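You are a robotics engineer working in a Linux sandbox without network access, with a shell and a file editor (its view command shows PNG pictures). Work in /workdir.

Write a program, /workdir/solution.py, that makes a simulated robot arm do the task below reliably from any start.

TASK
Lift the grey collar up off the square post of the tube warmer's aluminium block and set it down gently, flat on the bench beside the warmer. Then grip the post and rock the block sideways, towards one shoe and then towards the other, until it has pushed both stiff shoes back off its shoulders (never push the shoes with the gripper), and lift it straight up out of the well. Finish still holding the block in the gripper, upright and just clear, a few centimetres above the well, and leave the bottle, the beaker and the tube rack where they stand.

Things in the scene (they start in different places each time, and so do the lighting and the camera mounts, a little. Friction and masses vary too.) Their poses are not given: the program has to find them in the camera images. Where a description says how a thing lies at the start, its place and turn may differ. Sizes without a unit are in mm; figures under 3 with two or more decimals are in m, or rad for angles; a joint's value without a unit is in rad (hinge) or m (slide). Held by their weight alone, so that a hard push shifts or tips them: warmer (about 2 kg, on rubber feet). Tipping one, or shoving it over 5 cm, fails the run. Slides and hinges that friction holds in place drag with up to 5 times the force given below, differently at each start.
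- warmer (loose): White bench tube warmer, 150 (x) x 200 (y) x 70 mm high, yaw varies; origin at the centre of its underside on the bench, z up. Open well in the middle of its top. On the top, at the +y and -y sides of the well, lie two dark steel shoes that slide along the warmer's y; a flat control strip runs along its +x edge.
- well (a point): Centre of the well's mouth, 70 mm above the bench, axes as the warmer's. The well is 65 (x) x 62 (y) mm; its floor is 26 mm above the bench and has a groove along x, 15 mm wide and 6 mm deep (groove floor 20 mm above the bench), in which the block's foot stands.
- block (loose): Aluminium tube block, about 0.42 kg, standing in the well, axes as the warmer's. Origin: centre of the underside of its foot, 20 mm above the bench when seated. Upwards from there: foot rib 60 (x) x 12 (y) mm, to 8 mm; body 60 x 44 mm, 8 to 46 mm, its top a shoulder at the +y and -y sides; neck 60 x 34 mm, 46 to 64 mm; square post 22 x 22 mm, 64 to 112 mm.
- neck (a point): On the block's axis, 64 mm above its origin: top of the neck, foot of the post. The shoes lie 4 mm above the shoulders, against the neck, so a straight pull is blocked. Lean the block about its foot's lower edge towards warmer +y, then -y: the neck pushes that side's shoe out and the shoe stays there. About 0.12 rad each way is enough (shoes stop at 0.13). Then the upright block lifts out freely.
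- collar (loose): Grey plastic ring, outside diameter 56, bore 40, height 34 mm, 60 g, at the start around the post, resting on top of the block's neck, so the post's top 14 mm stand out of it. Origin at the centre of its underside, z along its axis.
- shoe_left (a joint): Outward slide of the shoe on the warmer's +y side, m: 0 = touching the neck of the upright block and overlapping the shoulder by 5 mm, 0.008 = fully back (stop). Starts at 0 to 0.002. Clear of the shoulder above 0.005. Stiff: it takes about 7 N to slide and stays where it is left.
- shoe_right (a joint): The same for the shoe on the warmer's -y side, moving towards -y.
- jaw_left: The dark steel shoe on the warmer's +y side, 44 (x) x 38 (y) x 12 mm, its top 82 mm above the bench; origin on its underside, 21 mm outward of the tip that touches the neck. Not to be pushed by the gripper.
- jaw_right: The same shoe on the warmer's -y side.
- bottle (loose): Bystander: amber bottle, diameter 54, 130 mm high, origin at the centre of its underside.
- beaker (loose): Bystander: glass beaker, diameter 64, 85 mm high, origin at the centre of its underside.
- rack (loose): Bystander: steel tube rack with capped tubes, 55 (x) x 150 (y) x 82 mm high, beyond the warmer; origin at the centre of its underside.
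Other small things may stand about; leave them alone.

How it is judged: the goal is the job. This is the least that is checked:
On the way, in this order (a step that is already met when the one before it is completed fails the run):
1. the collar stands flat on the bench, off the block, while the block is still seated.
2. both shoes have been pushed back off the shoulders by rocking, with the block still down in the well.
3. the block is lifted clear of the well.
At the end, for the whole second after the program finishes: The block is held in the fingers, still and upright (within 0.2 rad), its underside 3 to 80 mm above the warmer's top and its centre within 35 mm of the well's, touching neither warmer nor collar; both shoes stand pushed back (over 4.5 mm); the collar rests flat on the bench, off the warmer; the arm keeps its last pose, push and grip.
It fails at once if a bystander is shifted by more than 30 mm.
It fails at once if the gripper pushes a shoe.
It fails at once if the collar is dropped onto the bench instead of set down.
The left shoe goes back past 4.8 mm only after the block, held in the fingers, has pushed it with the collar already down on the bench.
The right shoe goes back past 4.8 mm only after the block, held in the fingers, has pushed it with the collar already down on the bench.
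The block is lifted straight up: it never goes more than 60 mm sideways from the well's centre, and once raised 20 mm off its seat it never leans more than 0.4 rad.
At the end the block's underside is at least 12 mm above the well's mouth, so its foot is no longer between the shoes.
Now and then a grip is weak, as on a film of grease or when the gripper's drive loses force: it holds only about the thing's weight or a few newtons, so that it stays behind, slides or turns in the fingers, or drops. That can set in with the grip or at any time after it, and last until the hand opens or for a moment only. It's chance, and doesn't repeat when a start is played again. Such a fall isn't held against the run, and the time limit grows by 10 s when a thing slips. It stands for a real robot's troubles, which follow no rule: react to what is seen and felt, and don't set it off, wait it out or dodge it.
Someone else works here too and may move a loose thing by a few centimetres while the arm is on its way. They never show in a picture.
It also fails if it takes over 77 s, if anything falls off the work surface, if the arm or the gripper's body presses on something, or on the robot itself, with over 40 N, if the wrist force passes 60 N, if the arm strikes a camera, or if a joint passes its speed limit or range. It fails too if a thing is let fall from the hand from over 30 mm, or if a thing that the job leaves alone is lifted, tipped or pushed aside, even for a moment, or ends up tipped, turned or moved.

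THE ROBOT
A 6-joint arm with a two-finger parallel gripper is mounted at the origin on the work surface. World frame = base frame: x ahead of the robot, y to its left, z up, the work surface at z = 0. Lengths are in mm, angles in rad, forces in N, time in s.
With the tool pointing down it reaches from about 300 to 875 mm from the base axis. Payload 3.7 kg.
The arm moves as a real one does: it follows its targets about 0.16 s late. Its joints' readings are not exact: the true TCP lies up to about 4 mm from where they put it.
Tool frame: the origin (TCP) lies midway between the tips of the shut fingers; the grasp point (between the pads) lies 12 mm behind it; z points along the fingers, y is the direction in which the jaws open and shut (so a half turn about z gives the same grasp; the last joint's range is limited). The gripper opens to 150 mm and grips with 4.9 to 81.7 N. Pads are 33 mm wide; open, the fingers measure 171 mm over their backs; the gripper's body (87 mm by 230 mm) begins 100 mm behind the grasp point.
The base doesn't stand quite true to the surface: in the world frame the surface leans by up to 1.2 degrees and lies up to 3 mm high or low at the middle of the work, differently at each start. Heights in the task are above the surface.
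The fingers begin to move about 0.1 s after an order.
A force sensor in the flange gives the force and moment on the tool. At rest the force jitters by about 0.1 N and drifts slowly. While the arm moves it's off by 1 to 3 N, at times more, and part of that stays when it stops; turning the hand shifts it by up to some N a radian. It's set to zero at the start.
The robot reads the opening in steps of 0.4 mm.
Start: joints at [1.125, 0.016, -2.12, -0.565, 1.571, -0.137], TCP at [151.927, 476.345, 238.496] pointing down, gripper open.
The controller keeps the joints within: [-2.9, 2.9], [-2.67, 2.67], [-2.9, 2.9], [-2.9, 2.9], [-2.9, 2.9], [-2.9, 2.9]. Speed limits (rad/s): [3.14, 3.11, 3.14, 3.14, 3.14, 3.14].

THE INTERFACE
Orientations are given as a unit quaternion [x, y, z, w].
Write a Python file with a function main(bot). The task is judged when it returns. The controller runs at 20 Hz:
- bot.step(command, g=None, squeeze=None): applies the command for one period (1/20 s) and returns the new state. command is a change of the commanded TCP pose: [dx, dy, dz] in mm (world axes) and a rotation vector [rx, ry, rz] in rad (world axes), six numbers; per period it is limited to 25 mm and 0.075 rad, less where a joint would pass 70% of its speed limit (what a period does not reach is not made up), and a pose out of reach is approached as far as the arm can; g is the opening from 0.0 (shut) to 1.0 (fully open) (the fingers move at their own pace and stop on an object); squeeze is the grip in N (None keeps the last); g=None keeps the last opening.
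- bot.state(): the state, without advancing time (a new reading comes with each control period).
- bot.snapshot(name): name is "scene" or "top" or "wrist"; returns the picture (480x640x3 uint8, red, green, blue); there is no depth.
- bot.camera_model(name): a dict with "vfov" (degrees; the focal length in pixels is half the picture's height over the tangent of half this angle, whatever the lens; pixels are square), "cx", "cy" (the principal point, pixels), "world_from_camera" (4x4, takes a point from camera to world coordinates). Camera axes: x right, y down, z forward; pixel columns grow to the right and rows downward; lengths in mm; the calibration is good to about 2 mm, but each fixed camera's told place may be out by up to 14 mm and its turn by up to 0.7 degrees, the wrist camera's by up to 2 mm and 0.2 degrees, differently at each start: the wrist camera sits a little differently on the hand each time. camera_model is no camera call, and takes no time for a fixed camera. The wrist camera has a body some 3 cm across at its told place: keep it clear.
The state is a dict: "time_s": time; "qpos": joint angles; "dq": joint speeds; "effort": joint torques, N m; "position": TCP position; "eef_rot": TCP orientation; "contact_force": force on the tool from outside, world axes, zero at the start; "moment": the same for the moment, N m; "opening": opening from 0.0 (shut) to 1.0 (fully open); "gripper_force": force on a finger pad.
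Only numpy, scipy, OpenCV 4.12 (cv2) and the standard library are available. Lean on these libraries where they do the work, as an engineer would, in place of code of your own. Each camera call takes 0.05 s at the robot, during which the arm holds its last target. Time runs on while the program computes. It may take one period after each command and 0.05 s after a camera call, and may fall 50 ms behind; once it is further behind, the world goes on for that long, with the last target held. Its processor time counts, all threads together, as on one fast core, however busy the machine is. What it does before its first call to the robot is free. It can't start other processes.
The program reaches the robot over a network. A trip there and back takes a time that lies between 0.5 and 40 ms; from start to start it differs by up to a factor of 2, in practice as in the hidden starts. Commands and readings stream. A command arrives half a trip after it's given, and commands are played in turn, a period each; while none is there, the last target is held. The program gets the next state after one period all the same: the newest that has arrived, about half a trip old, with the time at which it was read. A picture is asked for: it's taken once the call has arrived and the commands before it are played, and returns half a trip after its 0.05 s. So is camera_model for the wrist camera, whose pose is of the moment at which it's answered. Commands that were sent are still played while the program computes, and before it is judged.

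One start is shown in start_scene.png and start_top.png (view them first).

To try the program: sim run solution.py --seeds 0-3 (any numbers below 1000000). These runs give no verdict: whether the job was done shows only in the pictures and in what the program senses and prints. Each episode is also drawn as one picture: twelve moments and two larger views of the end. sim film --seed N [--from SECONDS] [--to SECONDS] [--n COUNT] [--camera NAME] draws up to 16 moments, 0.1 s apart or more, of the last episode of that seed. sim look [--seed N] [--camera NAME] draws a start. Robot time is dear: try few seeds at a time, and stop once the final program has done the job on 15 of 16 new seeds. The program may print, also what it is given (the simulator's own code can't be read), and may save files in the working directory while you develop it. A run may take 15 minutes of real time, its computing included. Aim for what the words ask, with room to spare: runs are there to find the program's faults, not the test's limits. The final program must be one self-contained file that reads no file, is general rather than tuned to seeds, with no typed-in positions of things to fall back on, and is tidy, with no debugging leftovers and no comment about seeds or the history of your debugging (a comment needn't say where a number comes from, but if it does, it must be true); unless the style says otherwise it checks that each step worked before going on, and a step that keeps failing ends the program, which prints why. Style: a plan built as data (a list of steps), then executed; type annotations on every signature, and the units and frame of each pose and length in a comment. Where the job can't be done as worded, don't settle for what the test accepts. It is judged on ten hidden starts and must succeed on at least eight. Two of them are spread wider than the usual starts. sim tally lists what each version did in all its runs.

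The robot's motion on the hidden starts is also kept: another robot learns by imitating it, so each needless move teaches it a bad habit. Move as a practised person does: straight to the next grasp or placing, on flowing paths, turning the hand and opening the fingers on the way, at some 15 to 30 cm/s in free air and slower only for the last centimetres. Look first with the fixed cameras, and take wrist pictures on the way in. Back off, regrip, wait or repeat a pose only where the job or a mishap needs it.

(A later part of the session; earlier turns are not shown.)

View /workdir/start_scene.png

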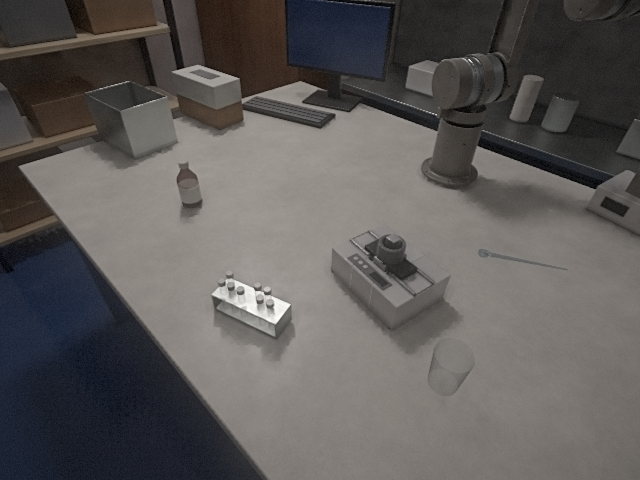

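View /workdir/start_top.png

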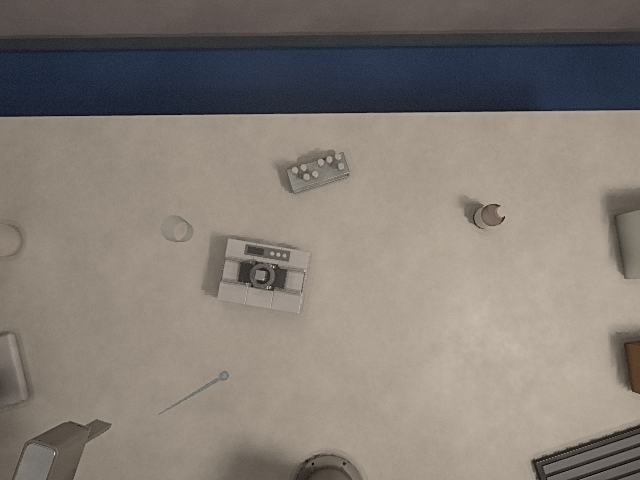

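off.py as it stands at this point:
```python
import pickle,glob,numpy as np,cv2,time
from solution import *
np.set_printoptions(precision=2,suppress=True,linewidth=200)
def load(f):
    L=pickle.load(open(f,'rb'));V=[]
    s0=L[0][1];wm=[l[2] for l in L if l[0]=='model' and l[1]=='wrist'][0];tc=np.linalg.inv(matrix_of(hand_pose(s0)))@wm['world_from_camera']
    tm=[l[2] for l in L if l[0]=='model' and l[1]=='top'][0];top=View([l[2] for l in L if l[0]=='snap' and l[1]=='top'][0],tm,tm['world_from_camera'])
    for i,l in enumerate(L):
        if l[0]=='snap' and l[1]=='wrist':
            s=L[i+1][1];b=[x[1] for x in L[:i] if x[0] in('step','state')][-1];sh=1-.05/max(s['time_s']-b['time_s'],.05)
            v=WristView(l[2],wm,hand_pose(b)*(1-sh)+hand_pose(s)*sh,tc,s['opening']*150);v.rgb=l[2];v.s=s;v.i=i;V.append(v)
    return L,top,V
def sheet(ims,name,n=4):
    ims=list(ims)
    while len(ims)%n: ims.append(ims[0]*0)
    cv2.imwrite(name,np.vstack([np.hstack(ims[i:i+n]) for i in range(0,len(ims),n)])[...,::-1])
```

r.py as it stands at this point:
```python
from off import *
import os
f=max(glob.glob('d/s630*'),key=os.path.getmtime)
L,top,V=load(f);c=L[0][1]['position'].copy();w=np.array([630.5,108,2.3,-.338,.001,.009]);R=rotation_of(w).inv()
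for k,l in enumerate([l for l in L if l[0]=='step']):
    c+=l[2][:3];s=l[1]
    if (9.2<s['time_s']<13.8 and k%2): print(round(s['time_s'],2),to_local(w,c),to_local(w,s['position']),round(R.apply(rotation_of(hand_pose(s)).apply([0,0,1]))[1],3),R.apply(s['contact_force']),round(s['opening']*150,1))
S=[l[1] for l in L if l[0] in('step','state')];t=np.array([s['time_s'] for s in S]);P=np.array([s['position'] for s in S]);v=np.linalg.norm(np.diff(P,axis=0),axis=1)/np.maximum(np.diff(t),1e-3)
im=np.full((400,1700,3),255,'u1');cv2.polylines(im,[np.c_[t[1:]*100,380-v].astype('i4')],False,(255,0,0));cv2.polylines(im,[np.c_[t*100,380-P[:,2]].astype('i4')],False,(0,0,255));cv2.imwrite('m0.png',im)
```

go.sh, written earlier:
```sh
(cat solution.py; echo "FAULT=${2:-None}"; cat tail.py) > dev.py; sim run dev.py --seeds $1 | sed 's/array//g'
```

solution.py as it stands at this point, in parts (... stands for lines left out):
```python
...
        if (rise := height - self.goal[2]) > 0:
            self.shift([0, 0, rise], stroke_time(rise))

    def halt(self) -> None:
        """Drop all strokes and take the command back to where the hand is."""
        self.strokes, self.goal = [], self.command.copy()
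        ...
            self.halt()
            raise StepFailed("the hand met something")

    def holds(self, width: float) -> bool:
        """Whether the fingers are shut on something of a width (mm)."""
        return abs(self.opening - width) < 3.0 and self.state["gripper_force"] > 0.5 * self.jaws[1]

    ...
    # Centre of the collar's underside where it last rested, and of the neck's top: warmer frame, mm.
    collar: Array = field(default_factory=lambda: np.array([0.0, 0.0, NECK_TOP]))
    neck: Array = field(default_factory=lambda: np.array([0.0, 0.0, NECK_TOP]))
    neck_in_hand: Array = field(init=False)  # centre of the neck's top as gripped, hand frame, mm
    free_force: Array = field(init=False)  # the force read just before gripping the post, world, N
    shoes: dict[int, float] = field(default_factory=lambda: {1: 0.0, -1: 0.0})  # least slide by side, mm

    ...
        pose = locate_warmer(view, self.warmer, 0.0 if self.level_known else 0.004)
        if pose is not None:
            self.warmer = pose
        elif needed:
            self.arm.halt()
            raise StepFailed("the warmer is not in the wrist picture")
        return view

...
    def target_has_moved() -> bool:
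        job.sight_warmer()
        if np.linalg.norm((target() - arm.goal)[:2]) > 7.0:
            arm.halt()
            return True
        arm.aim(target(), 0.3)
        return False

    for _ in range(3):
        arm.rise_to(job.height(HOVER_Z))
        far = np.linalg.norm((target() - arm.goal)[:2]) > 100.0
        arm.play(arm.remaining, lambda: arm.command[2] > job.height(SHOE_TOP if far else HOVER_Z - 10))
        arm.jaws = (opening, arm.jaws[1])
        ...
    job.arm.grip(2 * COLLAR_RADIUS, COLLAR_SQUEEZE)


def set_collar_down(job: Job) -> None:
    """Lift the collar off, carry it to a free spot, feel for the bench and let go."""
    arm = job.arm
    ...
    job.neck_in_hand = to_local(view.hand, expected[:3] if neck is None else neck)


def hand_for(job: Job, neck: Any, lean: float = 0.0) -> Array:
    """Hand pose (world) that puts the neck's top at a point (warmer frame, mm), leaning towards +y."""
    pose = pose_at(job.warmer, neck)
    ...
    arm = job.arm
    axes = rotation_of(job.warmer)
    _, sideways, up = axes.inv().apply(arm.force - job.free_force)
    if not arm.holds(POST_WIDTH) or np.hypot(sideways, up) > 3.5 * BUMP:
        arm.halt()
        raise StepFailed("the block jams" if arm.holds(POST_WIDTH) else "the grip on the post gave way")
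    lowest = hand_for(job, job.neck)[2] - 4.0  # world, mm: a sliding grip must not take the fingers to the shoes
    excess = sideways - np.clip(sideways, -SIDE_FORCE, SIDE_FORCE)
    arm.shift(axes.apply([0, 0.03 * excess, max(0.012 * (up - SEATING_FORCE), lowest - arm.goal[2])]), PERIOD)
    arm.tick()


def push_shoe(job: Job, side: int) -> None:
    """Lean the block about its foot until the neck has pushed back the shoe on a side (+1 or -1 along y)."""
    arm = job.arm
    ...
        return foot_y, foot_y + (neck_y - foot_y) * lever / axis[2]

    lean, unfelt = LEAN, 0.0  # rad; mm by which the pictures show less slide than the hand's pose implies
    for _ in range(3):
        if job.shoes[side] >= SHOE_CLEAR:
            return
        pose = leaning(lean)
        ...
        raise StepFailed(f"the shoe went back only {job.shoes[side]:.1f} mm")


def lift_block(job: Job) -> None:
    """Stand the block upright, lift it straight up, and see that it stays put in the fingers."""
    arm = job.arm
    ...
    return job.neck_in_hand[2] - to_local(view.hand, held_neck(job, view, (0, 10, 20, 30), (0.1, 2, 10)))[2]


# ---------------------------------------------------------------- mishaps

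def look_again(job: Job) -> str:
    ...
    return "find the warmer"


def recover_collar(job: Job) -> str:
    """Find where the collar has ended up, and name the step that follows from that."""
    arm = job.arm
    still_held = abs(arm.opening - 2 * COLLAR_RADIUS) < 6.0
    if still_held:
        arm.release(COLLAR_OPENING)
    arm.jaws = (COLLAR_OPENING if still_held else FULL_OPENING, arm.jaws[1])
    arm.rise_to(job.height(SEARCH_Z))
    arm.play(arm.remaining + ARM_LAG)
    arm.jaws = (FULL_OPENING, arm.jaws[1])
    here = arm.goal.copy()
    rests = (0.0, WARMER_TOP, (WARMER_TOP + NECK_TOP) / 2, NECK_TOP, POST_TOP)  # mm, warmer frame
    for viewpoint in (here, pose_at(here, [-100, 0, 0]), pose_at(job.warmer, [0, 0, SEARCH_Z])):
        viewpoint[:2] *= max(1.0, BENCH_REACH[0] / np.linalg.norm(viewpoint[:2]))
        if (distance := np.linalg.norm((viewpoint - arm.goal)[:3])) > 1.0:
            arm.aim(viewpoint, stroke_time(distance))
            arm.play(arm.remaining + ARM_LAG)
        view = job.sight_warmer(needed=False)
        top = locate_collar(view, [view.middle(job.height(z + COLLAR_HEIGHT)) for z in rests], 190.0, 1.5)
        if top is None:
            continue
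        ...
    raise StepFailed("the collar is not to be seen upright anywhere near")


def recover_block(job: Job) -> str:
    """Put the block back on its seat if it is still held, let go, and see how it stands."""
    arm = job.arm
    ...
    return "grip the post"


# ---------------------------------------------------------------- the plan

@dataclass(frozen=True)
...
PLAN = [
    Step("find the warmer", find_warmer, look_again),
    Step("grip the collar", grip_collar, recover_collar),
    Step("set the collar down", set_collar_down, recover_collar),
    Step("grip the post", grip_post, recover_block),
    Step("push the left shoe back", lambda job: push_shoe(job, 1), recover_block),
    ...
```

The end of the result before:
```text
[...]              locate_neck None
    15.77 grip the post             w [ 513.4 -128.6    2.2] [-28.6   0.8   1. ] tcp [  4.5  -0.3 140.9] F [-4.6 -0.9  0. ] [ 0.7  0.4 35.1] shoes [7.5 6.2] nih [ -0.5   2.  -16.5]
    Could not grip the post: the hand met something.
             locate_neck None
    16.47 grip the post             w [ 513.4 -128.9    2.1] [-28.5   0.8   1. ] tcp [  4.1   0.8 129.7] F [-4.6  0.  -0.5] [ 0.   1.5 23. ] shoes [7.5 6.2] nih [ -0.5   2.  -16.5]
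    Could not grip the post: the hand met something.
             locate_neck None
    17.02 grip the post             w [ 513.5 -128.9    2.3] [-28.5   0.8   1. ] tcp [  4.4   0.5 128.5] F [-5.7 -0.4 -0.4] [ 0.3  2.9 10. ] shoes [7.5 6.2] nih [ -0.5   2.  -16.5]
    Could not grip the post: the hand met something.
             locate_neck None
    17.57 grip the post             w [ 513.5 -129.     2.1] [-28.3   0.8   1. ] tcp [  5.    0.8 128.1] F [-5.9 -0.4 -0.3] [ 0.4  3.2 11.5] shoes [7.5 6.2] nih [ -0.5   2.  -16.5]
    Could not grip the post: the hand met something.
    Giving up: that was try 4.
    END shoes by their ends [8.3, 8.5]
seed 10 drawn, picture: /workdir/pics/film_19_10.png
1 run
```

```bash
cd /workdir; cat > r.py <<'E'
from off import *
import os
for p,a,b in(('562',9.5,10.6),('563',9.5,10.6),('557',8.3,9.2),('513',14.1,16.)):
  for f in glob.glob(f'd/s{p}*'):
    L,top,V=load(f);print(f)
    for l in L:
      if l[0]=='step' and a<l[1]['time_s']<b: s=l[1];print(round(s['time_s'],2),s['position'],s['contact_force'],round(s['opening']*150,1),round(s['gripper_force'],1),l[3])
sheet([v.rgb for v in V[-6:]],'m0.png',3)
E
python3 r.py; sim film --seed 10 --from 14.1 --to 16 --n 8 --camera scene
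```

View /workdir/m0.png

```text
d/s562_1799217636.pkl
9.52 [562.39  33.76 101.92] [-1.15 -3.12  0.17] 36.9 0.0 0.0
9.57 [562.46  33.73 101.93] [-1.06 -2.93  0.1 ] 28.3 0.0 0.0
9.62 [562.48  32.96 101.9 ] [-2.43 -5.33  3.41] 21.6 74.9 0.0
9.67 [562.45  32.97 101.87] [-3.34 -5.65  4.03] 21.6 74.9 0.0
9.77 [562.53  32.96 101.9 ] [-4.08 -5.69  5.85] 21.6 74.9 0.0
9.82 [562.48  32.85 101.81] [-2.79 -7.32  3.94] 21.6 56.2 0.0
9.87 [562.45  32.84 101.66] [-1.45 -5.91  2.23] 22.0 19.4 0.0
9.92 [562.38  32.92 101.42] [-1.25 -6.48  2.03] 22.0 16.9 0.0
10.02 [562.29  32.89 101.28] [-1.78 -6.18  1.59] 22.0 16.6 0.0
10.07 [562.18  32.91 101.2 ] [-1.01 -6.61  1.67] 22.0 16.6 0.0
10.12 [562.    32.95 101.04] [-1.04 -6.59  1.58] 22.0 16.6 0.0
10.17 [561.93  32.97 101.01] [-0.56 -6.91 -0.05] 22.0 16.6 0.0
10.22 [561.84  32.97 101.09] [-0.87 -6.56 -1.26] 22.0 16.6 0.0
10.27 [561.71  32.93 101.17] [-0.93 -6.53 -1.45] 22.0 16.6 0.0
10.32 [561.64  32.96 101.35] [-1.61 -6.45 -1.79] 22.0 16.6 0.0
10.37 [561.63  32.95 101.57] [-1.78 -6.36 -1.51] 22.0 16.6 0.0
10.42 [561.67  32.96 101.87] [-1.75 -5.86 -1.26] 22.0 16.6 0.0
10.47 [561.73  32.91 102.15] [-1.5  -5.8  -1.56] 22.0 16.6 0.0
10.52 [561.79  32.85 102.37] [-1.42 -5.27 -1.42] 22.0 16.6 0.0
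10.57 [561.78  32.84 102.5 ] [-1.33 -4.9  -1.46] 22.0 16.6 0.0
d/s557_1799217760.pkl
8.32 [558.78 -25.94  98.91] [-2.29 -2.09  0.06] 36.9 0.0 0.0
8.37 [558.7  -25.91  99.02] [-2.14 -2.08 -0.27] 28.3 0.0 0.0
8.42 [558.68 -25.81  99.09] [-2.35  1.79  0.25] 21.6 74.8 0.0
8.47 [558.61 -25.82  99.07] [-1.37 -1.99 -0.51] 21.6 74.8 0.0
8.57 [558.54 -25.88  99.07] [-1.63 -1.44 -0.73] 21.6 74.8 0.0
8.62 [558.51 -26.07  99.06] [-2.25 -1.29  0.14] 21.6 56.1 0.0
8.67 [558.52 -26.1   99.09] [-1.78 -1.25 -0.28] 22.0 25.6 0.0
8.72 [558.56 -26.23  99.09] [-2.14 -1.04  0.27] 22.0 23.4 0.0
8.82 [558.46 -26.3   99.09] [-1.19 -1.77 -0.9 ] 22.0 23.1 0.0
8.87 [558.34 -26.26  99.13] [-1.34 -2.03 -1.97] 22.0 23.1 0.0
8.92 [558.2  -26.26  99.12] [-1.5  -2.02 -2.37] 22.0 23.1 0.0
8.97 [558.14 -26.24  99.16] [-1.68 -2.11 -2.79] 22.0 23.1 0.0
9.02 [558.18 -26.24  99.23] [-2.25 -2.05 -2.69] 22.0 23.1 0.0
9.07 [558.27 -26.25  99.35] [-2.46 -2.16 -2.68] 22.0 23.1 0.0
9.12 [558.35 -26.29  99.44] [-2.64 -2.03 -2.52] 22.0 23.1 0.0
9.17 [558.47 -26.29  99.57] [-2.45 -1.5  -2.42] 22.0 23.1 0.0
d/s513_1799217807.pkl
14.12 [ 515.16 -132.31  139.75] [ 1.96  1.5  -4.47] 21.6 74.4 0.0
14.17 [ 515.25 -132.35  144.85] [ 1.82  0.63 -5.08] 21.6 74.4 0.0
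14.22 [ 515.33 -132.37  149.9 ] [ 1.63  1.06 -5.41] 21.6 74.4 0.0
14.27 [ 515.45 -132.41  154.97] [ 1.75  1.98 -5.15] 21.6 74.4 0.0
14.32 [ 515.56 -132.45  159.87] [ 1.83  2.68 -4.18] 21.6 74.4 0.0
14.37 [ 515.6  -132.49  164.55] [ 0.91  1.84 -4.57] 21.6 74.4 0.17089333333333334
14.42 [ 515.73 -132.52  169.  ] [ 0.68  1.26 -4.78] 21.6 74.4 0.17089333333333334
14.47 [ 516.07 -132.69  173.33] [ 2.1   0.78 -0.78] 23.9 0.0 0.17089333333333334
14.52 [ 516.58 -132.57  177.29] [ 2.26  4.17 -0.61] 25.0 0.0 0.0
14.62 [ 517.45 -132.99  180.07] [1.35 1.5  3.42] 22.0 21.7 0.0
14.67 [ 518.31 -133.02  179.79] [-0.05  5.69 14.5 ] 21.3 75.4 0.0
14.72 [ 519.49 -133.28  179.58] [-0.65  5.92 20.49] 21.3 75.9 0.0
14.77 [ 520.67 -133.55  179.39] [-1.25  7.35 26.26] 21.3 76.2 0.37333333333333335
14.82 [ 521.4  -133.68  179.23] [-1.35  7.78 29.01] 21.3 76.5 0.37333333333333335
14.87 [ 520.36 -133.14  178.26] [2.76 3.19 0.26] 25.0 0.7 0.37333333333333335
14.92 [ 518.81 -132.52  177.2 ] [ 1.81  2.03 -1.69] 32.1 0.4 0.37333333333333335
14.97 [ 518.86 -132.57  177.66] [ 2.11  2.25 -0.84] 40.3 0.4 0.37333333333333335
15.02 [ 519.38 -132.72  178.53] [ 2.16  2.04 -0.48] 48.9 0.0 0.37333333333333335
15.07 [ 519.74 -133.03  179.23] [2.09 1.36 0.04] 53.3 0.0 0.37333333333333335
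15.12 [ 519.83 -133.05  179.53] [ 2.48  1.31 -0.17] 55.2 0.0 0.37333333333333335
15.17 [ 519.7  -133.03  179.56] [ 2.23  1.42 -0.31] 55.6 0.0 0.37333333333333335
15.22 [ 519.65 -132.96  179.58] [ 1.87  1.66 -0.22] 56.0 0.0 0.37333333333333335
15.32 [ 519.55 -132.96  179.57] [ 2.01  1.56 -0.44] 56.0 0.0 0.37333333333333335
15.37 [ 519.55 -132.94  179.55] [ 2.16  1.3  -0.33] 56.0 0.0 0.37333333333333335
15.42 [ 519.83 -132.97  179.68] [2.21 1.95 0.35] 56.0 0.0 0.37333333333333335
15.47 [ 520.5  -133.17  179.02] [1.82 1.77 1.12] 56.0 0.0 0.37333333333333335
15.52 [ 520.79 -133.16  176.36] [2.33 1.24 0.69] 56.0 0.0 0.37333333333333335
15.57 [ 520.44 -132.91  171.53] [2.7  1.29 0.77] 56.0 0.0 0.37333333333333335
15.62 [ 519.82 -132.49  165.18] [1.87 0.64 1.2 ] 56.0 0.0 0.37333333333333335
15.67 [ 519.17 -132.05  157.89] [1.41 1.25 1.06] 56.0 0.0 0.37333333333333335
15.72 [ 518.52 -131.64  150.02] [1.43 1.19 0.68] 56.0 0.0 0.37333333333333335
15.77 [ 519.17 -131.31  143.06] [-2.62  1.54 34.67] 56.0 13.1 0.37333333333333335
15.82 [ 524.21 -131.43  140.43] [ 5.61  2.5  37.33] 56.0 11.6 0.37333333333333335
15.87 [ 524.5  -132.17  135.98] [ 6.25 -0.15 37.56] 56.0 15.3 0.37333333333333335
15.92 [ 519.75 -131.25  131.48] [ 5.24 -1.89  4.24] 56.0 3.4 0.37333333333333335
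15.97 [ 517.53 -130.77  132.62] [ 1.33  1.28 -0.93] 56.0 0.0 0.37333333333333335
picture: /workdir/pics/part_0_10.png
```

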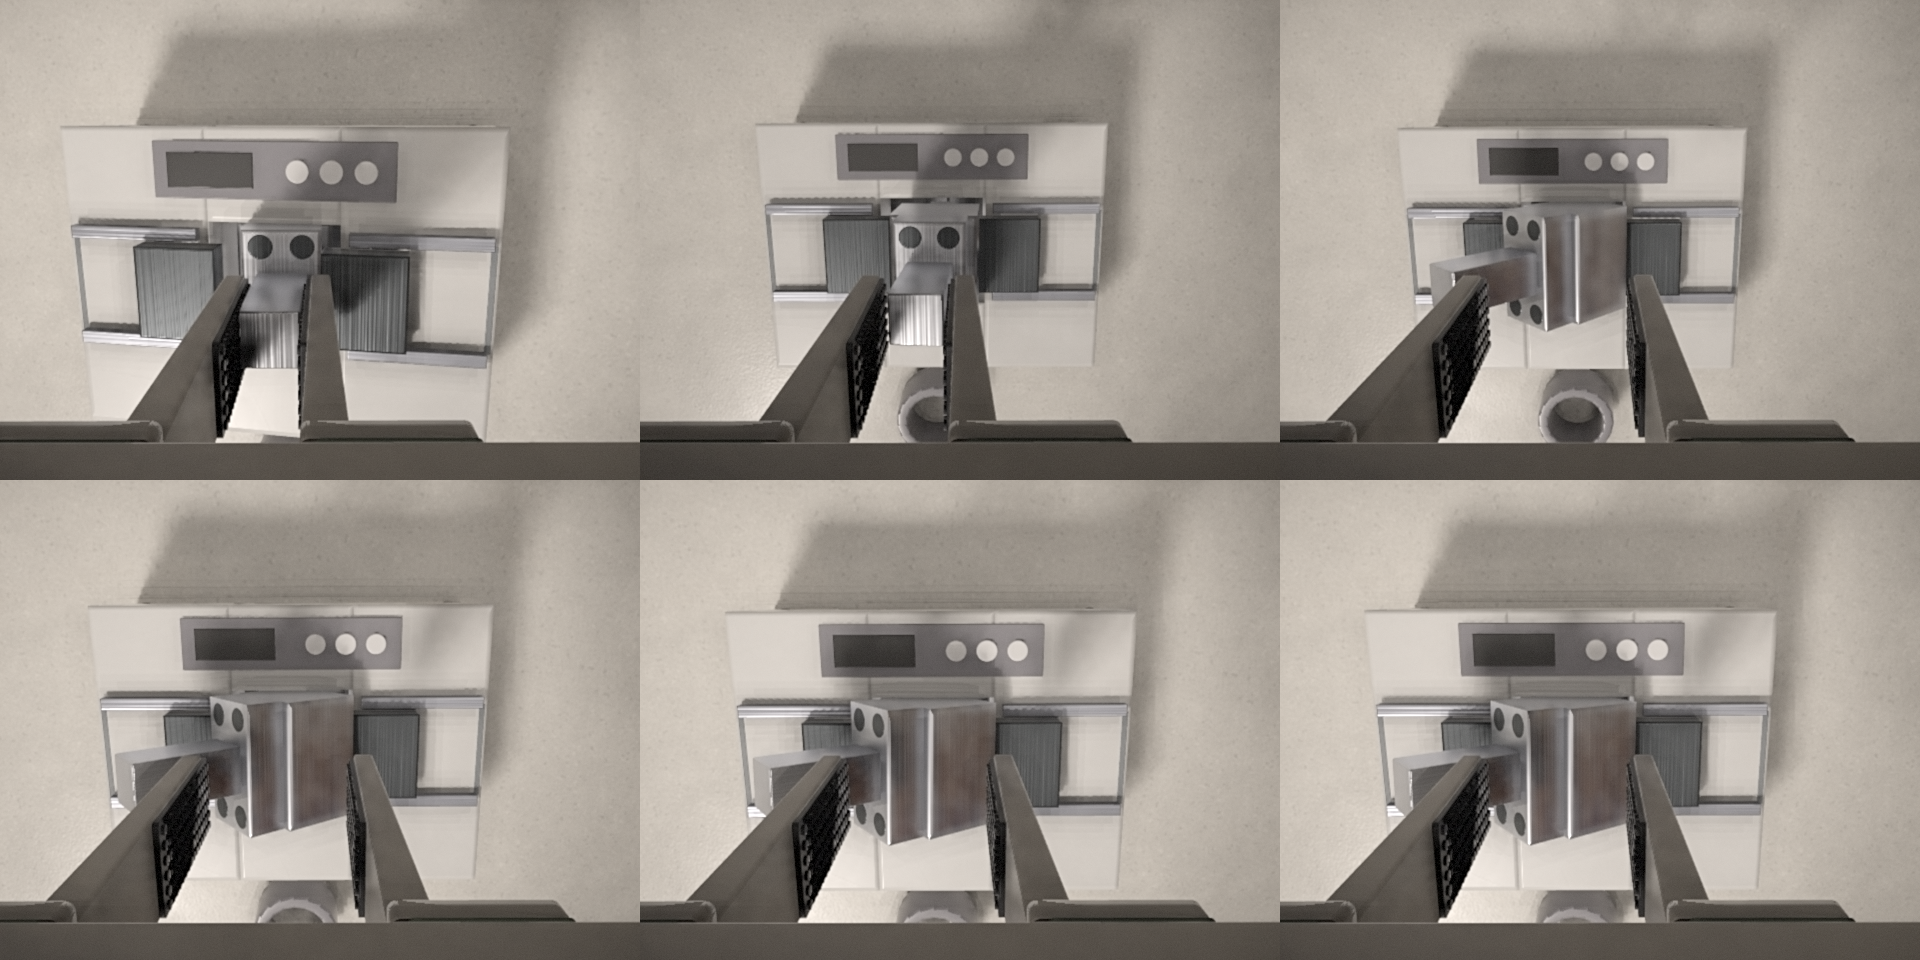

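```bash
cd /workdir; python3 - <<'E'
exec(open('ed.py').read())
rep("6.0, 7.1","6.0, 7.5")
between("    def halt(self)","    def tick",'''    def stop(self) -> None:
        """Drop all strokes; the hand comes to rest at the last command."""
        self.strokes, self.goal = [], self.command.copy()

    def halt(self) -> None:
        """Stop after a contact: the command is taken back to where the hand is."""
        self.stop()
        self.shift(self.position - self.command[:3], PERIOD)
        self.tick()

''')
rep('''    def holds(self''','''    def feel_down(self, lowest: float, speed: float, touch: float, give_up: Callable[[], bool]) -> None:
        """Sink at a speed (mm/s) until the upward force rises by touch N, or to a height (world, mm)."""
        forces = [self.force[2]]
        while self.position[2] > lowest and self.goal[2] > lowest - 10.0 and not give_up():
            self.shift([0, 0, -speed * PERIOD], PERIOD)
            self.tick()
            forces.append(self.force[2])
            if len(forces) > 3 and forces[-1] - np.median(forces) > touch:
                break
        self.halt()

    def surrounds(self, width: float) -> bool:
        """Whether something of a width (mm) is still between the shut fingers."""
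        return abs(self.opening - width) < 6.0

    def holds(self''')
rep('"""Whether the fingers are shut on something of a width (mm)."""','"""Whether the fingers are firmly shut on something of a width (mm)."""')
rep('''        elif needed:
            self.arm.halt()''','''        elif needed:
            self.arm.stop()''')
rep('''> 7.0:
            arm.halt()''','''> 7.0:
            arm.stop()''')
rep('''    neck_in_hand: Array = field(init=False)  # centre of the neck's top as gripped, hand frame, mm
''','''    hang: float = COLLAR_GRIP_HEIGHT  # the gripped collar's underside below the TCP, mm
    # Centre of the neck's top as gripped, hand frame, mm.
    neck_in_hand: Array = field(default_factory=lambda: np.array([0.0, 0.0, -POST_GRIP_HEIGHT]))
    grip_z: float = field(init=False)  # TCP height at which the post was gripped, world, mm
''')
between("def set_collar_down","def hand_for",'''def lift_collar(job: Job) -> None:
    """Lift the collar straight up; if the grip weakens before it has gone far, put it back."""
    arm = job.arm
    start = arm.goal.copy()
    job.hang = to_local(job.warmer, arm.position)[2] - job.collar[2]
    arm.rise_to(job.height(CARRY_Z))
    if arm.play(arm.remaining * 0.8, lambda: not arm.holds(2 * COLLAR_RADIUS)):
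        arm.stop()
        if arm.surrounds(2 * COLLAR_RADIUS):
            arm.aim(start, 2 * stroke_time(arm.goal[2] - start[2]))
            arm.play_guarded(arm.remaining + ARM_LAG)
        raise StepFailed("the grip on the collar gave way")


def set_collar_down(job: Job) -> None:
    """Carry the collar to a free spot, feel for the bench, let go, and see it stand on the way up."""
    arm = job.arm
    spot = choose_spot(job.warmer, job.clutter)

    def lost() -> bool:
        return not arm.surrounds(2 * COLLAR_RADIUS)

    def carry(duration: float) -> None:
        before = arm.force[2]
        if arm.play(duration, lambda: lost() or arm.force[2] - before > BUMP) and not lost():
            arm.halt()
            raise StepFailed("the collar met something")
        if lost():
            arm.stop()
            raise StepFailed("the collar slipped out of the fingers")

    carry(cross_to(arm, pose_at(job.warmer, spot + [0, 0, job.hang + 3.0]), job.height(POST_TOP)))
    view = arm.look()
    top_in_hand = COLLAR_HEIGHT - job.hang
    top = locate_collar(view, [to_world(view.hand, [0, 0, top_in_hand - s]) for s in (0, 7, 14, 21)], 10.0)
    slid = 15.0 if top is None else top_in_hand - to_local(view.hand, top)[2]  # mm; unseen, allow for a slide
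    if slid > 4.0:
        arm.shift([0, 0, slid], 0.4)
    carry(arm.remaining)
    arm.feel_down(to_world(job.warmer, spot)[2] + 4.0, 12.0, 3.0, lost)
    arm.release(COLLAR_OPENING)

    arm.rise_to(job.height(HOVER_Z))
    arm.play(arm.remaining * 0.42)
    top = locate_collar(arm.look(), [to_world(job.warmer, spot + [0, 0, COLLAR_HEIGHT])], 30.0)
    if top is None or abs(to_local(job.warmer, top)[2] - COLLAR_HEIGHT) > 10.0:
        raise StepFailed("the collar is not seen flat on the bench")


def grip_post(job: Job) -> None:
    """Grip the post, and note where the block lies in the hand."""
    arm = job.arm
    come_down_on(job, job.neck + [0, 0, POST_GRIP_HEIGHT], POST_OPENING)
    job.free_force = arm.force
    arm.grip(POST_WIDTH, POST_SQUEEZE)
    view = job.sight_warmer()
    expected = pose_at(job.warmer, job.neck)
    neck = locate_neck(view, [expected], (3, 3, 0.1))
    neck = expected[:3] if neck is None else neck
    job.neck, job.neck_in_hand = to_local(job.warmer, neck), to_local(view.hand, neck)
    job.grip_z = arm.position[2]


''')
rep('''    for _ in range(3):
        arm.rise_to(job.height(HOVER_Z))
''','''    if np.linalg.norm((target() - arm.goal)[:2]) < 8.0 and arm.goal[2] < target()[2] + 60.0:
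        # A regrip: the fingers are already to either side of the thing, or just above it.
        arm.jaws = (opening, arm.jaws[1])
        arm.aim(target(), 0.3 + np.linalg.norm((target() - arm.goal)[:3]) / 50.0)
        arm.play_guarded(arm.remaining + PERIOD)
        return
    for _ in range(3):
        arm.rise_to(job.height(HOVER_Z))
''')
between("    if not arm.holds(POST_WIDTH) or np.hypot","    arm.tick()\n\n\ndef push",'''    if not arm.holds(POST_WIDTH) or arm.position[2] < job.grip_z - 2.5:
        arm.halt()
        raise StepFailed("the grip on the post gave way")
    if np.hypot(sideways, up) > 3.5 * BUMP:
        arm.halt()
        raise StepFailed("the block jams")
    excess = sideways - np.clip(sideways, -SIDE_FORCE, SIDE_FORCE)
    sink = max(0.012 * (up - SEATING_FORCE), job.grip_z - 5.0 - arm.goal[2])  # mm
    arm.shift(axes.apply([0, 0.03 * excess, sink]), PERIOD)
''')
between("def lift_block","# ---------------------------------------------------------------- mishaps",'''def between_shoes(job: Job, z: float) -> Array:
    """The point (warmer frame, mm) at a height that gives the block the most room between the shoes."""
    return np.array([job.neck[0], np.clip((job.shoes[1] - job.shoes[-1]) / 2, -0.5, 0.5), z])


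def lift_block(job: Job) -> None:
    """Stand the block upright, lift it straight up, and see that it stays put in the fingers."""
    arm = job.arm

    def pull(duration: float) -> None:
        if arm.play(duration, lambda: not arm.holds(POST_WIDTH) or job.free_force[2] - arm.force[2] > 1.5 * BUMP):
            if arm.holds(POST_WIDTH):
                arm.halt()
                job.shoes = {1: 0.0, -1: 0.0}
                raise StepFailed("the block caught on a shoe")
            arm.stop()
            raise StepFailed("the grip on the post gave way")

    def check_seat_in_hand() -> Array:
        view = arm.look()
        neck = to_local(view.hand, held_neck(job, view, (0, 10, 20, 30), (0.5, 2, 10)))
        if neck[2] < job.neck_in_hand[2] - 6.0:
            arm.stop()
            raise StepFailed("the block slid in the fingers")
        return neck

    arm.aim(hand_for(job, between_shoes(job, job.neck[2])), 0.6)
    pull(arm.remaining)
    arm.aim(hand_for(job, between_shoes(job, NECK_TOP - FOOT_SEAT + WARMER_TOP + FINAL_GAP)), 1.2)
    pull(0.55)
    check_seat_in_hand()
    pull(arm.remaining + ARM_LAG / 2)
    job.neck_in_hand = check_seat_in_hand()
    pull(0.2)
    view = arm.look()
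    creep = job.neck_in_hand[2] - to_local(view.hand, held_neck(job, view, (0, 10, 20), (0.05, 2, 10)))[2]
    if creep > 1.0 or not arm.holds(POST_WIDTH):
        raise StepFailed("the block is sliding in the fingers")


''')
between("def recover_collar","    here = arm.goal",'''def recover_collar(job: Job) -> str:
    """Find where the collar has ended up, and name the step that follows from that."""
    arm = job.arm
    if arm.surrounds(2 * COLLAR_RADIUS):
        resting = job.collar + [0, 0, job.hang]
        if np.linalg.norm(to_local(job.warmer, arm.position) - resting) < 10.0:
            arm.release(COLLAR_OPENING)
            return "grip the collar"
        if to_local(job.warmer, arm.position)[2] > COLLAR_HEIGHT + 3.0:
            arm.rise_to(job.height(CARRY_Z))
            arm.play(arm.remaining + ARM_LAG)
            job.sight_warmer(needed=False)
            return "set the collar down"
    arm.release(COLLAR_OPENING)
    arm.rise_to(job.height(SEARCH_Z))
    arm.play(arm.remaining * 0.7)
    arm.jaws = (FULL_OPENING, arm.jaws[1])
    arm.play(arm.remaining + ARM_LAG)
''')
between("def recover_block","# ---------------------------------------------------------------- the plan",'''def put_block_back(job: Job) -> None:
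    """Lower the block that is still between the fingers into the well, past the shoes."""
    arm = job.arm
    for nudge in (0.0, 0.0, 1.2, -1.2, 0.0):  # mm along the warmer's y
        view = job.sight_warmer(needed=False)
        neck = held_neck(job, view, (0, 10, 20, 30), (1, 2, 10))
        height = to_local(job.warmer, neck)[2]
        if not arm.surrounds(POST_WIDTH) or height < NECK_TOP + 9.0:
            return
        job.neck_in_hand = to_local(view.hand, neck)
        centred = hand_for(job, between_shoes(job, height) + [0, nudge, 0])
        arm.shift((centred - arm.goal) * [1, 1, 0, 1, 1, 1], 0.3)
        arm.feel_down(hand_for(job, between_shoes(job, NECK_TOP))[2], 25.0, 8.0,
                      lambda: not arm.surrounds(POST_WIDTH))
    raise StepFailed("the block does not go back into the well")


def recover_block(job: Job) -> str:
    """Put the block back if it is still held, let go, and see how it stands."""
    arm = job.arm
    put_block_back(job)
    arm.release(POST_OPENING)
    arm.play(ARM_LAG)
    view = job.sight_warmer()
    # It stands in the groove, or on the well's floor against a shoe, or on the shoes.
    stands = [(0, 0, 0), (0, -6, 5), (0, 6, 5), (0, -3, 54), (0, 3, 54)]  # mm off its seat, warmer frame
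    neck = locate_neck(view, [pose_at(job.warmer, np.add(s, [0, 0, NECK_TOP])) for s in stands], (2, 3, 2))
    if neck is None:
        raise StepFailed("the block is not seen standing")
    job.neck = to_local(job.warmer, neck)
    job.neck[2] = max(job.neck[2], NECK_TOP)
    return "grip the post"


''')
rep('''    Step("set the collar down"''','''    Step("lift the collar", lift_collar, recover_collar),
    Step("set the collar down"''')
save()
E
echo ======C;  sh go.sh 10 "('lift the block',1.5,.3,'open',4)";echo ======C2;  sh go.sh 11 "('lift the block',1.7,.6,'open',0.8)"; echo ======B;  sh go.sh 12 "('set the collar down',0.1,.3,'open',2)"; echo ======A;  sh go.sh 13 "('lift the collar',0.1,3,'sq',4.9)"
```

```text
======C
seed 10: ran (25.64 s)
  peaks (forces smoothed over 0.04 s; joint_speed as a share of its limit): {'wrist_N': 18.75, 'joint_speed': 0.49}
  printed:
     0.00 find the warmer           w [ 509.9 -128.1    0. ] [-28.   0.   0.] tcp [-511.2  481.4  237.7] F [0 0 0] [0 0 0] shoes [0. 0.] nih [  0.   0. -15.]
     4.56 grip the collar           w [ 513.3 -129.3    1.8] [-28.3   0.8   1. ] tcp [ 0.6  0.1 97.7] F [-1.3 -0.2 -2.2] [3.2 3.3 2.3] shoes [0. 0.] nih [  0.   0. -15.]
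     5.11 lift the collar           w [ 513.3 -129.3    1.8] [-28.3   0.8   1. ] tcp [ -0.8   0.6 144.1] F [-0.2 -1.2 -5.3] [1.4 0.1 0.1] shoes [0. 0.] nih [  0.   0. -15.]
             locate_collar (([-132.3,    4.4,  169.3]), ([-0.7,  2.6, 22.7]))
             locate_collar (([-137.6,    3.4,   33.1]), ([  0.6,   2.2, -14.9]))
     8.11 set the collar down       w [ 513.3 -129.3    1.8] [-28.3   0.8   1. ] tcp [-138.2    1.3   58.8] F [-2.3 -1.  -1.3] [ 3.4  1.9 19.4] shoes [0. 0.] nih [  0.   0. -15.]
             locate_neck (([ 0.2,  0.8, 84. ]), ([ -0.4,   1.9, -16.5]))
    10.21 grip the post             w [ 513.4 -129.2    1.9] [-28.4   0.8   1. ] tcp [  0.5  -1.1 100.4] F [-0.6 -7.2 -2.2] [3.1 0.7 1.9] shoes [0. 0.] nih [ -0.4   1.9 -16.5]
             locate_neck (([ 0.9,  8.1, 82.7]), ([ -1. ,   2.4, -18.1]))
    11.32 push the left shoe back   w [ 513.4 -129.3    1.4] [-28.4   0.8   1. ] tcp [  1.7   8.3 101. ] F [-4.6  0.  -0.1] [ 0.3  3.3 11. ] shoes [7.8 0. ] nih [ -0.4   1.9 -16.5]
             locate_neck (([ 2. , -6.9, 82.1]), ([ -0.9,   2.1, -18.1]))
    12.92 push the right shoe back  w [ 513.6 -129.4    2.8] [-28.4   0.8   1. ] tcp [  2.7 -12.   99.6] F [-0.2 -0.2 -3. ] [8.1 9.8 4.7] shoes [7.8 6.6] nih [ -0.4   1.9 -16.5]
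             locate_neck (([ -0.4,   1.3, 107.5]), ([ -1.2,   2.5, -19.5]))
    14.57 lift the block            w [ 513.6 -129.4    2.8] [-28.4   0.8   1. ] tcp [  1.5  -1.1 166.5] F [ -1.2  -7.  -20.9] [2.2 0.  0. ] shoes [7.8 6.6] nih [ -0.4   1.9 -16.5]
    Could not lift the block: the grip on the post gave way.
             locate_neck (([  0.6,   0.5, 127.1]), ([ -1.9,   2. , -44.7]))
             locate_neck (([-1.6,  0.3, 80.6]), ([ -4.1,   1.7, -96.8]))
             locate_neck (([-1.6,  0.3, 81.5]), ([ -4.2,   1.2, -96.6]))
             locate_neck (([-1.2,  2.8, 84. ]), ([ -0.2,   2.1, -16.4]))
    16.98 grip the post             w [ 513.5 -129.2    1.9] [-28.5   0.8   1. ] tcp [ -1.1   0.8 100.4] F [-1.6 -3.6  0. ] [0.9 0.3 2.5] shoes [7.8 6.6] nih [ -0.2   2.1 -16.4]
    16.98 push the left shoe back   w [ 513.5 -129.2    1.9] [-28.5   0.8   1. ] tcp [ -1.1   0.8 100.4] F [0 0 0] [0 0 0] shoes [7.8 6.6] nih [ -0.2   2.1 -16.4]
    16.98 push the right shoe back  w [ 513.5 -129.2    1.9] [-28.5   0.8   1. ] tcp [ -1.1   0.8 100.4] F [0 0 0] [0 0 0] shoes [7.8 6.6] nih [ -0.2   2.1 -16.4]
    17.18 lift the block            w [ 513.5 -129.2    1.9] [-28.5   0.8   1. ] tcp [ -1.1   0.1 100.3] F [-0.6 -4.2 -3.3] [0. 0. 0.] shoes [7.8 6.6] nih [ -0.2   2.1 -16.4]
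    Could not lift the block: the grip on the post gave way.
             locate_neck (([-2. ,  2.7, 80.4]), ([ -0.9,   2.6, -19.8]))
             locate_neck (([-1.7,  1.3, 81.2]), ([ -0.2,   0.6, -17.9]))
             locate_neck (([-1.1,  2.9, 84. ]), ([  0.6,   1.7, -15.5]))
    18.62 grip the post             w [ 513.5 -129.1    2. ] [-28.4   0.8   1. ] tcp [-1.7  1.2 99.5] F [-1.  -4.1 -1. ] [0.1 0.  0.2] shoes [7.8 6.6] nih [  0.6   1.7 -15.5]
    18.62 push the left shoe back   w [ 513.5 -129.1    2. ] [-28.4   0.8   1. ] tcp [-1.7  1.2 99.5] F [0 0 0] [0 0 0] shoes [7.8 6.6] nih [  0.6   1.7 -15.5]
    18.62 push the right shoe back  w [ 513.5 -129.1    2. ] [-28.4   0.8   1. ] tcp [-1.7  1.2 99.5] F [0 0 0] [0 0 0] shoes [7.8 6.6] nih [  0.6   1.7 -15.5]
             locate_neck (([ -1.8,   1.7, 107.8]), ([ -0.1,   2.3, -18.1]))
    20.28 lift the block            w [ 513.5 -129.1    2. ] [-28.4   0.8   1. ] tcp [ -1.1  -0.7 165.3] F [-0.4 -0.8 -5.4] [2.2 3.5 1.6] shoes [7.8 6.6] nih [  0.6   1.7 -15.5]
    Could not lift the block: the grip on the post gave way.
             locate_neck (([ -1.7,   1.5, 116.8]), ([ -1.6,   2.5, -53.1]))
             locate_neck (([-1.4, -0.7, 78.2]), ([ -1.2,   0.2, -97.2]))
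             locate_neck (([-1.1,  3.1, 80.4]), ([ -1.2,   3.6, -95.8]))
             locate_neck (([-0.6,  4. , 84. ]), ([  0.1,   1.4, -16.1]))
    22.69 grip the post             w [ 513.6 -128.9    1.9] [-28.4   0.8   1. ] tcp [ -0.7   2.6 100.1] F [-1.8 -5.5 -1. ] [1.  1.7 2.1] shoes [7.8 6.6] nih [  0.1   1.4 -16.1]
    22.69 push the left shoe back   w [ 513.6 -128.9    1.9] [-28.4   0.8   1. ] tcp [ -0.7   2.6 100.1] F [0 0 0] [0 0 0] shoes [7.8 6.6] nih [  0.1   1.4 -16.1]
    22.69 push the right shoe back  w [ 513.6 -128.9    1.9] [-28.4   0.8   1. ] tcp [ -0.7   2.6 100.1] F [0 0 0] [0 0 0] shoes [7.8 6.6] nih [  0.1   1.4 -16.1]
             locate_neck (([ -1.5,   1.8, 106.9]), ([ -0.6,   1.9, -19.3]))
    24.34 lift the block            w [ 513.6 -128.9    1.9] [-28.4   0.8   1. ] tcp [ -0.3  -0.3 165.6] F [-0.9 -0.2 -9.4] [4.6 5.1 2.8] shoes [7.8 6.6] nih [  0.1   1.4 -16.1]
    Could not lift the block: the grip on the post gave way.
    Giving up: that was try 4.
    END shoes by their ends [7.6, 7.3]
seed 10 drawn, picture: /workdir/pics/film_20_10.png
1 run
======C2
seed 11: ran (29.28 s)
  peaks (forces smoothed over 0.04 s; joint_speed as a share of its limit): {'wrist_N': 35.67, 'joint_speed': 0.5}
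  printed:
     0.00 find the warmer           w [488.1 -52.3   0. ] [-34.   0.   0.] tcp [-493.3  385.7  237.8] F [0 0 0] [0 0 0] shoes [0. 0.] nih [  0.   0. -15.]
             locate_warmer None
     4.86 grip the collar           w [504.7 -54.3  -4. ] [-38.1  -0.4  -0.7] tcp [ 0.4  0.6 97.4] F [-3.  -1.2 -2. ] [0.7 3.  2. ] shoes [0. 0.] nih [  0.   0. -15.]
     5.41 lift the collar           w [504.7 -54.3  -4. ] [-38.1  -0.4  -0.7] tcp [  0.2   0.5 144.3] F [-0.7 -1.1 -3.5] [0.9 0.5 0. ] shoes [0. 0.] nih [  0.   0. -15.]
             locate_collar (([-125.9,   38.9,  171.4]), ([ 2.3,  0.4, 20. ]))
             locate_collar (([-134.3,   41.5,   33.8]), ([  3.6,   0.7, -13.2]))
     8.51 set the collar down       w [504.7 -54.3  -4. ] [-38.1  -0.4  -0.7] tcp [-137.7   40.8   57.8] F [-5.3 -2.2 -1.4] [ 1.4  1.7 20.1] shoes [0. 0.] nih [  0.   0. -15.]
             locate_neck (([ 0. ,  0.8, 84. ]), ([ -0.3,   0.2, -12.9]))
    10.61 grip the post             w [504.8 -54.3  -2.8] [-38.1  -0.4  -0.7] tcp [ 0.3  0.5 96.9] F [-1.1 -0.9 -1.7] [2.1 3.5 2.1] shoes [0. 0.] nih [ -0.3   0.2 -12.9]
             locate_neck (([ 1.8,  7.7, 83.7]), ([ -0.5,   0.2, -13.2]))
    11.71 push the left shoe back   w [504.6 -54.4  -2.6] [-38.   -0.4  -0.7] tcp [ 2.2  9.4 96.8] F [-6.7 -4.9  0. ] [ 0.7  1.4 12.1] shoes [7.4 0. ] nih [ -0.3   0.2 -12.9]
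             locate_neck (([ 2.2, -8.1, 86. ]), ([ -0.5,   0.2, -13.7]))
    13.31 push the right shoe back  w [504.8 -53.8  -5.1] [-38.2  -0.4  -0.7] tcp [  2.6 -10.6  99.5] F [-1.4 -0.2 -5.6] [9.2 9.  4. ] shoes [7.4 7.8] nih [ -0.3   0.2 -12.9]
             locate_neck (([ -1.3,   0. , 105. ]), ([ -0.8,   0.3, -15.1]))
    15.17 lift the block            w [504.8 -53.8  -5.1] [-38.2  -0.4  -0.7] tcp [  0.5  -0.  172.9] F [-14.7  -6.1 -20.5] [ 2.4  0.2 20.6] shoes [7.4 7.8] nih [ -0.3   0.2 -12.9]
    Could not lift the block: the grip on the post gave way.
             locate_neck (([  0.6,   0.9, 135.8]), ([ -0.8,   0.1, -37.4]))
             locate_neck (([ 0.1,  2.2, 81.2]), ([ -1.2,   1.2, -93.5]))
             locate_neck (([ 0.4,  0.7, 82.4]), ([ -0.9,  -0.7, -90.8]))
             locate_neck (([ 0.8,  1.4, 84. ]), ([ -0.2,   0.1, -13.1]))
    17.52 grip the post             w [504.7 -54.3  -2.9] [-38.   -0.4  -0.7] tcp [ 1.   1.3 97.1] F [-1.4 -1.  -0.4] [0.8 2.  1.6] shoes [7.4 7.8] nih [ -0.2   0.1 -13.1]
    17.52 push the left shoe back   w [504.7 -54.3  -2.9] [-38.   -0.4  -0.7] tcp [ 1.   1.3 97.1] F [0 0 0] [0 0 0] shoes [7.4 7.8] nih [ -0.2   0.1 -13.1]
    17.52 push the right shoe back  w [504.7 -54.3  -2.9] [-38.   -0.4  -0.7] tcp [ 1.   1.3 97.1] F [0 0 0] [0 0 0] shoes [7.4 7.8] nih [ -0.2   0.1 -13.1]
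             locate_neck (([  0.2,   0.3, 106.9]), ([ -0.4,   0.2, -13.9]))
    19.42 lift the block            w [504.7 -54.3  -2.9] [-38.   -0.4  -0.7] tcp [  1.3   0.  175.1] F [-2.5 -1.5 -9.4] [3.1 1.5 9.8] shoes [7.4 7.8] nih [ -0.2   0.1 -13.1]
    Could not lift the block: the grip on the post gave way.
             locate_neck (([  0.4,   0.9, 148.3]), ([ -1.7,   0.6, -27.5]))
             locate_neck (([-1.2, -0.1, 85.4]), ([ -3.6,  -0.4, -91.3]))
             locate_neck (([-1.8,  0. , 82.6]), ([ -4.1,  -0.7, -93.1]))
             locate_neck (([-1.4,  0.9, 84. ]), ([ -0. ,   0.2, -13.1]))
    21.82 grip the post             w [504.6 -54.3  -3. ] [-38.   -0.4  -0.7] tcp [-1.4  0.7 97.1] F [-1.5 -0.8 -0.8] [1.  2.8 2.3] shoes [7.4 7.8] nih [ -0.    0.2 -13.1]
    21.82 push the left shoe back   w [504.6 -54.3  -3. ] [-38.   -0.4  -0.7] tcp [-1.4  0.7 97.1] F [0 0 0] [0 0 0] shoes [7.4 7.8] nih [ -0.    0.2 -13.1]
    21.82 push the right shoe back  w [504.6 -54.3  -3. ] [-38.   -0.4  -0.7] tcp [-1.4  0.7 97.1] F [0 0 0] [0 0 0] shoes [7.4 7.8] nih [ -0.    0.2 -13.1]
             locate_neck (([ -2.6,   0.7, 106.3]), ([ -0.2,   0.3, -14. ]))
    23.73 lift the block            w [504.6 -54.3  -3. ] [-38.   -0.4  -0.7] tcp [ -1.5   0.4 174.9] F [ -2.2  -4.  -12.1] [ 9.6  0.8 10.5] shoes [7.4 7.8] nih [ -0.    0.2 -13.1]
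    Could not lift the block: the grip on the post gave way.
             locate_neck None
             locate_neck None
             locate_neck (([ 0.9,  0.7, 83. ]), ([  1.3,  -0.2, -92.6]))
             locate_neck (([ 0.9,  1.7, 84. ]), ([ -0.4,   0.2, -13.2]))
    26.13 grip the post             w [504.6 -54.3  -3. ] [-38.1  -0.4  -0.7] tcp [ 1.4  1.5 97.2] F [-1.  -1.4 -0.5] [1.1 3.4 2.3] shoes [7.4 7.8] nih [ -0.4   0.2 -13.2]
    26.13 push the left shoe back   w [504.6 -54.3  -3. ] [-38.1  -0.4  -0.7] tcp [ 1.4  1.5 97.2] F [0 0 0] [0 0 0] shoes [7.4 7.8] nih [ -0.4   0.2 -13.2]
    26.13 push the right shoe back  w [504.6 -54.3  -3. ] [-38.1  -0.4  -0.7] tcp [ 1.4  1.5 97.2] F [0 0 0] [0 0 0] shoes [7.4 7.8] nih [ -0.4   0.2 -13.2]
             locate_neck (([  0.2,   0.5, 107. ]), ([ -0.6,   0.2, -13.9]))
    27.98 lift the block            w [504.6 -54.3  -3. ] [-38.1  -0.4  -0.7] tcp [  1.6   0.2 173.4] F [ -2.2  -2.1 -10.4] [4.  1.9 9.2] shoes [7.4 7.8] nih [ -0.4   0.2 -13.2]
    Could not lift the block: the grip on the post gave way.
    Giving up: that was try 4.
    END shoes by their ends [7.4, 7.3]
seed 11 drawn, picture: /workdir/pics/film_21_11.png
1 run
======B
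seed 12: ran (9.97 s, 0.07 s of it while the program computed)
  peaks (forces smoothed over 0.04 s; joint_speed as a share of its limit): {'wrist_N': 2.69, 'joint_speed': 0.19}
  printed:
     0.00 find the warmer           w [595.2 157.7   0. ] [-28.   0.   0.] tcp [-514.2  183.2  237.8] F [0 0 0] [0 0 0] shoes [0. 0.] nih [  0.   0. -15.]
     3.76 grip the collar           w [597.6 146.5   2.5] [-25.9  -0.4  -0.9] tcp [ 0.7  0.5 97.7] F [-2.8 -0.9 -2.5] [3.  3.3 1.9] shoes [0. 0.] nih [  0.   0. -15.]
     4.31 lift the collar           w [597.6 146.5   2.5] [-25.9  -0.4  -0.9] tcp [  0.6   0.2 144.5] F [-0.2 -0.1 -4.1] [1.5 1.2 0.1] shoes [0. 0.] nih [  0.   0. -15.]
     4.91 set the collar down       w [597.6 146.5   2.5] [-25.9  -0.4  -0.9] tcp [-68.2   0.2 172.3] F [-0.4 -1.1  0. ] [0.9 0.2 2. ] shoes [0. 0.] nih [  0.   0. -15.]
    Could not set the collar down: the collar slipped out of the fingers.
             locate_warmer None
             locate_collar None
             locate_warmer None
             locate_collar None
             locate_collar None
    Giving up: the collar is not to be seen upright anywhere near.
    END shoes by their ends [2.0, 1.1]
seed 12 drawn, picture: /workdir/pics/film_22_12.png
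1 run
======A
seed 13: ran (11.21 s)
  peaks (forces smoothed over 0.04 s; joint_speed as a share of its limit): {'wrist_N': 2.41, 'joint_speed': 0.19}
  printed:
     0.00 find the warmer           w [612.5 148.8   0. ] [-22.   0.   0.] tcp [-521.1  218.6  237.8] F [0 0 0] [0 0 0] shoes [0. 0.] nih [  0.   0. -15.]
     3.81 grip the collar           w [601.5 136.7   1.7] [-19.3  -0.   -0.7] tcp [ 0.5  0.4 97.2] F [-0.4 -0.3 -1.1] [4.7 3.7 2. ] shoes [0. 0.] nih [  0.   0. -15.]
     4.66 lift the collar           w [601.5 136.7   1.7] [-19.3  -0.   -0.7] tcp [ 0.4  0.5 97.1] F [-1.5 -0.4 -1.5] [0.2 0.4 3.9] shoes [0. 0.] nih [  0.   0. -15.]
    Could not lift the collar: the grip on the collar gave way.
     5.51 grip the collar           w [601.5 136.7   1.7] [-19.3  -0.   -0.7] tcp [ 0.2  0.6 96.8] F [-0.1 -0.2 -0.2] [0.3 0.2 0.4] shoes [0. 0.] nih [  0.   0. -15.]
     6.51 lift the collar           w [601.5 136.7   1.7] [-19.3  -0.   -0.7] tcp [ 0.   0.4 96.7] F [-0.9 -0.4 -2.9] [0.5 0.5 1. ] shoes [0. 0.] nih [  0.   0. -15.]
    Could not lift the collar: the grip on the collar gave way.
     7.36 grip the collar           w [601.5 136.7   1.7] [-19.3  -0.   -0.7] tcp [ 0.2  0.5 96.8] F [-0.2 -0.5 -0.1] [0.3 0.  0.5] shoes [0. 0.] nih [  0.   0. -15.]
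     8.21 lift the collar           w [601.5 136.7   1.7] [-19.3  -0.   -0.7] tcp [ 0.1  0.6 96.8] F [-0.6 -0.5 -2.8] [0.5 0.7 0.1] shoes [0. 0.] nih [  0.   0. -15.]
    Could not lift the collar: the grip on the collar gave way.
     9.06 grip the collar           w [601.5 136.7   1.7] [-19.3  -0.   -0.7] tcp [ 0.2  0.6 96.7] F [-0.5 -0.3 -0.2] [0.  0.1 0.2] shoes [0. 0.] nih [  0.   0. -15.]
     9.91 lift the collar           w [601.5 136.7   1.7] [-19.3  -0.   -0.7] tcp [ 0.1  0.5 96.8] F [-0.9 -0.3 -2.2] [0.6 0.5 0. ] shoes [0. 0.] nih [  0.   0. -15.]
    Could not lift the collar: the grip on the collar gave way.
    Giving up: that was try 4.
    END shoes by their ends [2.5, 0.3]
seed 13 drawn, picture: /workdir/pics/film_23_13.png
1 run
```

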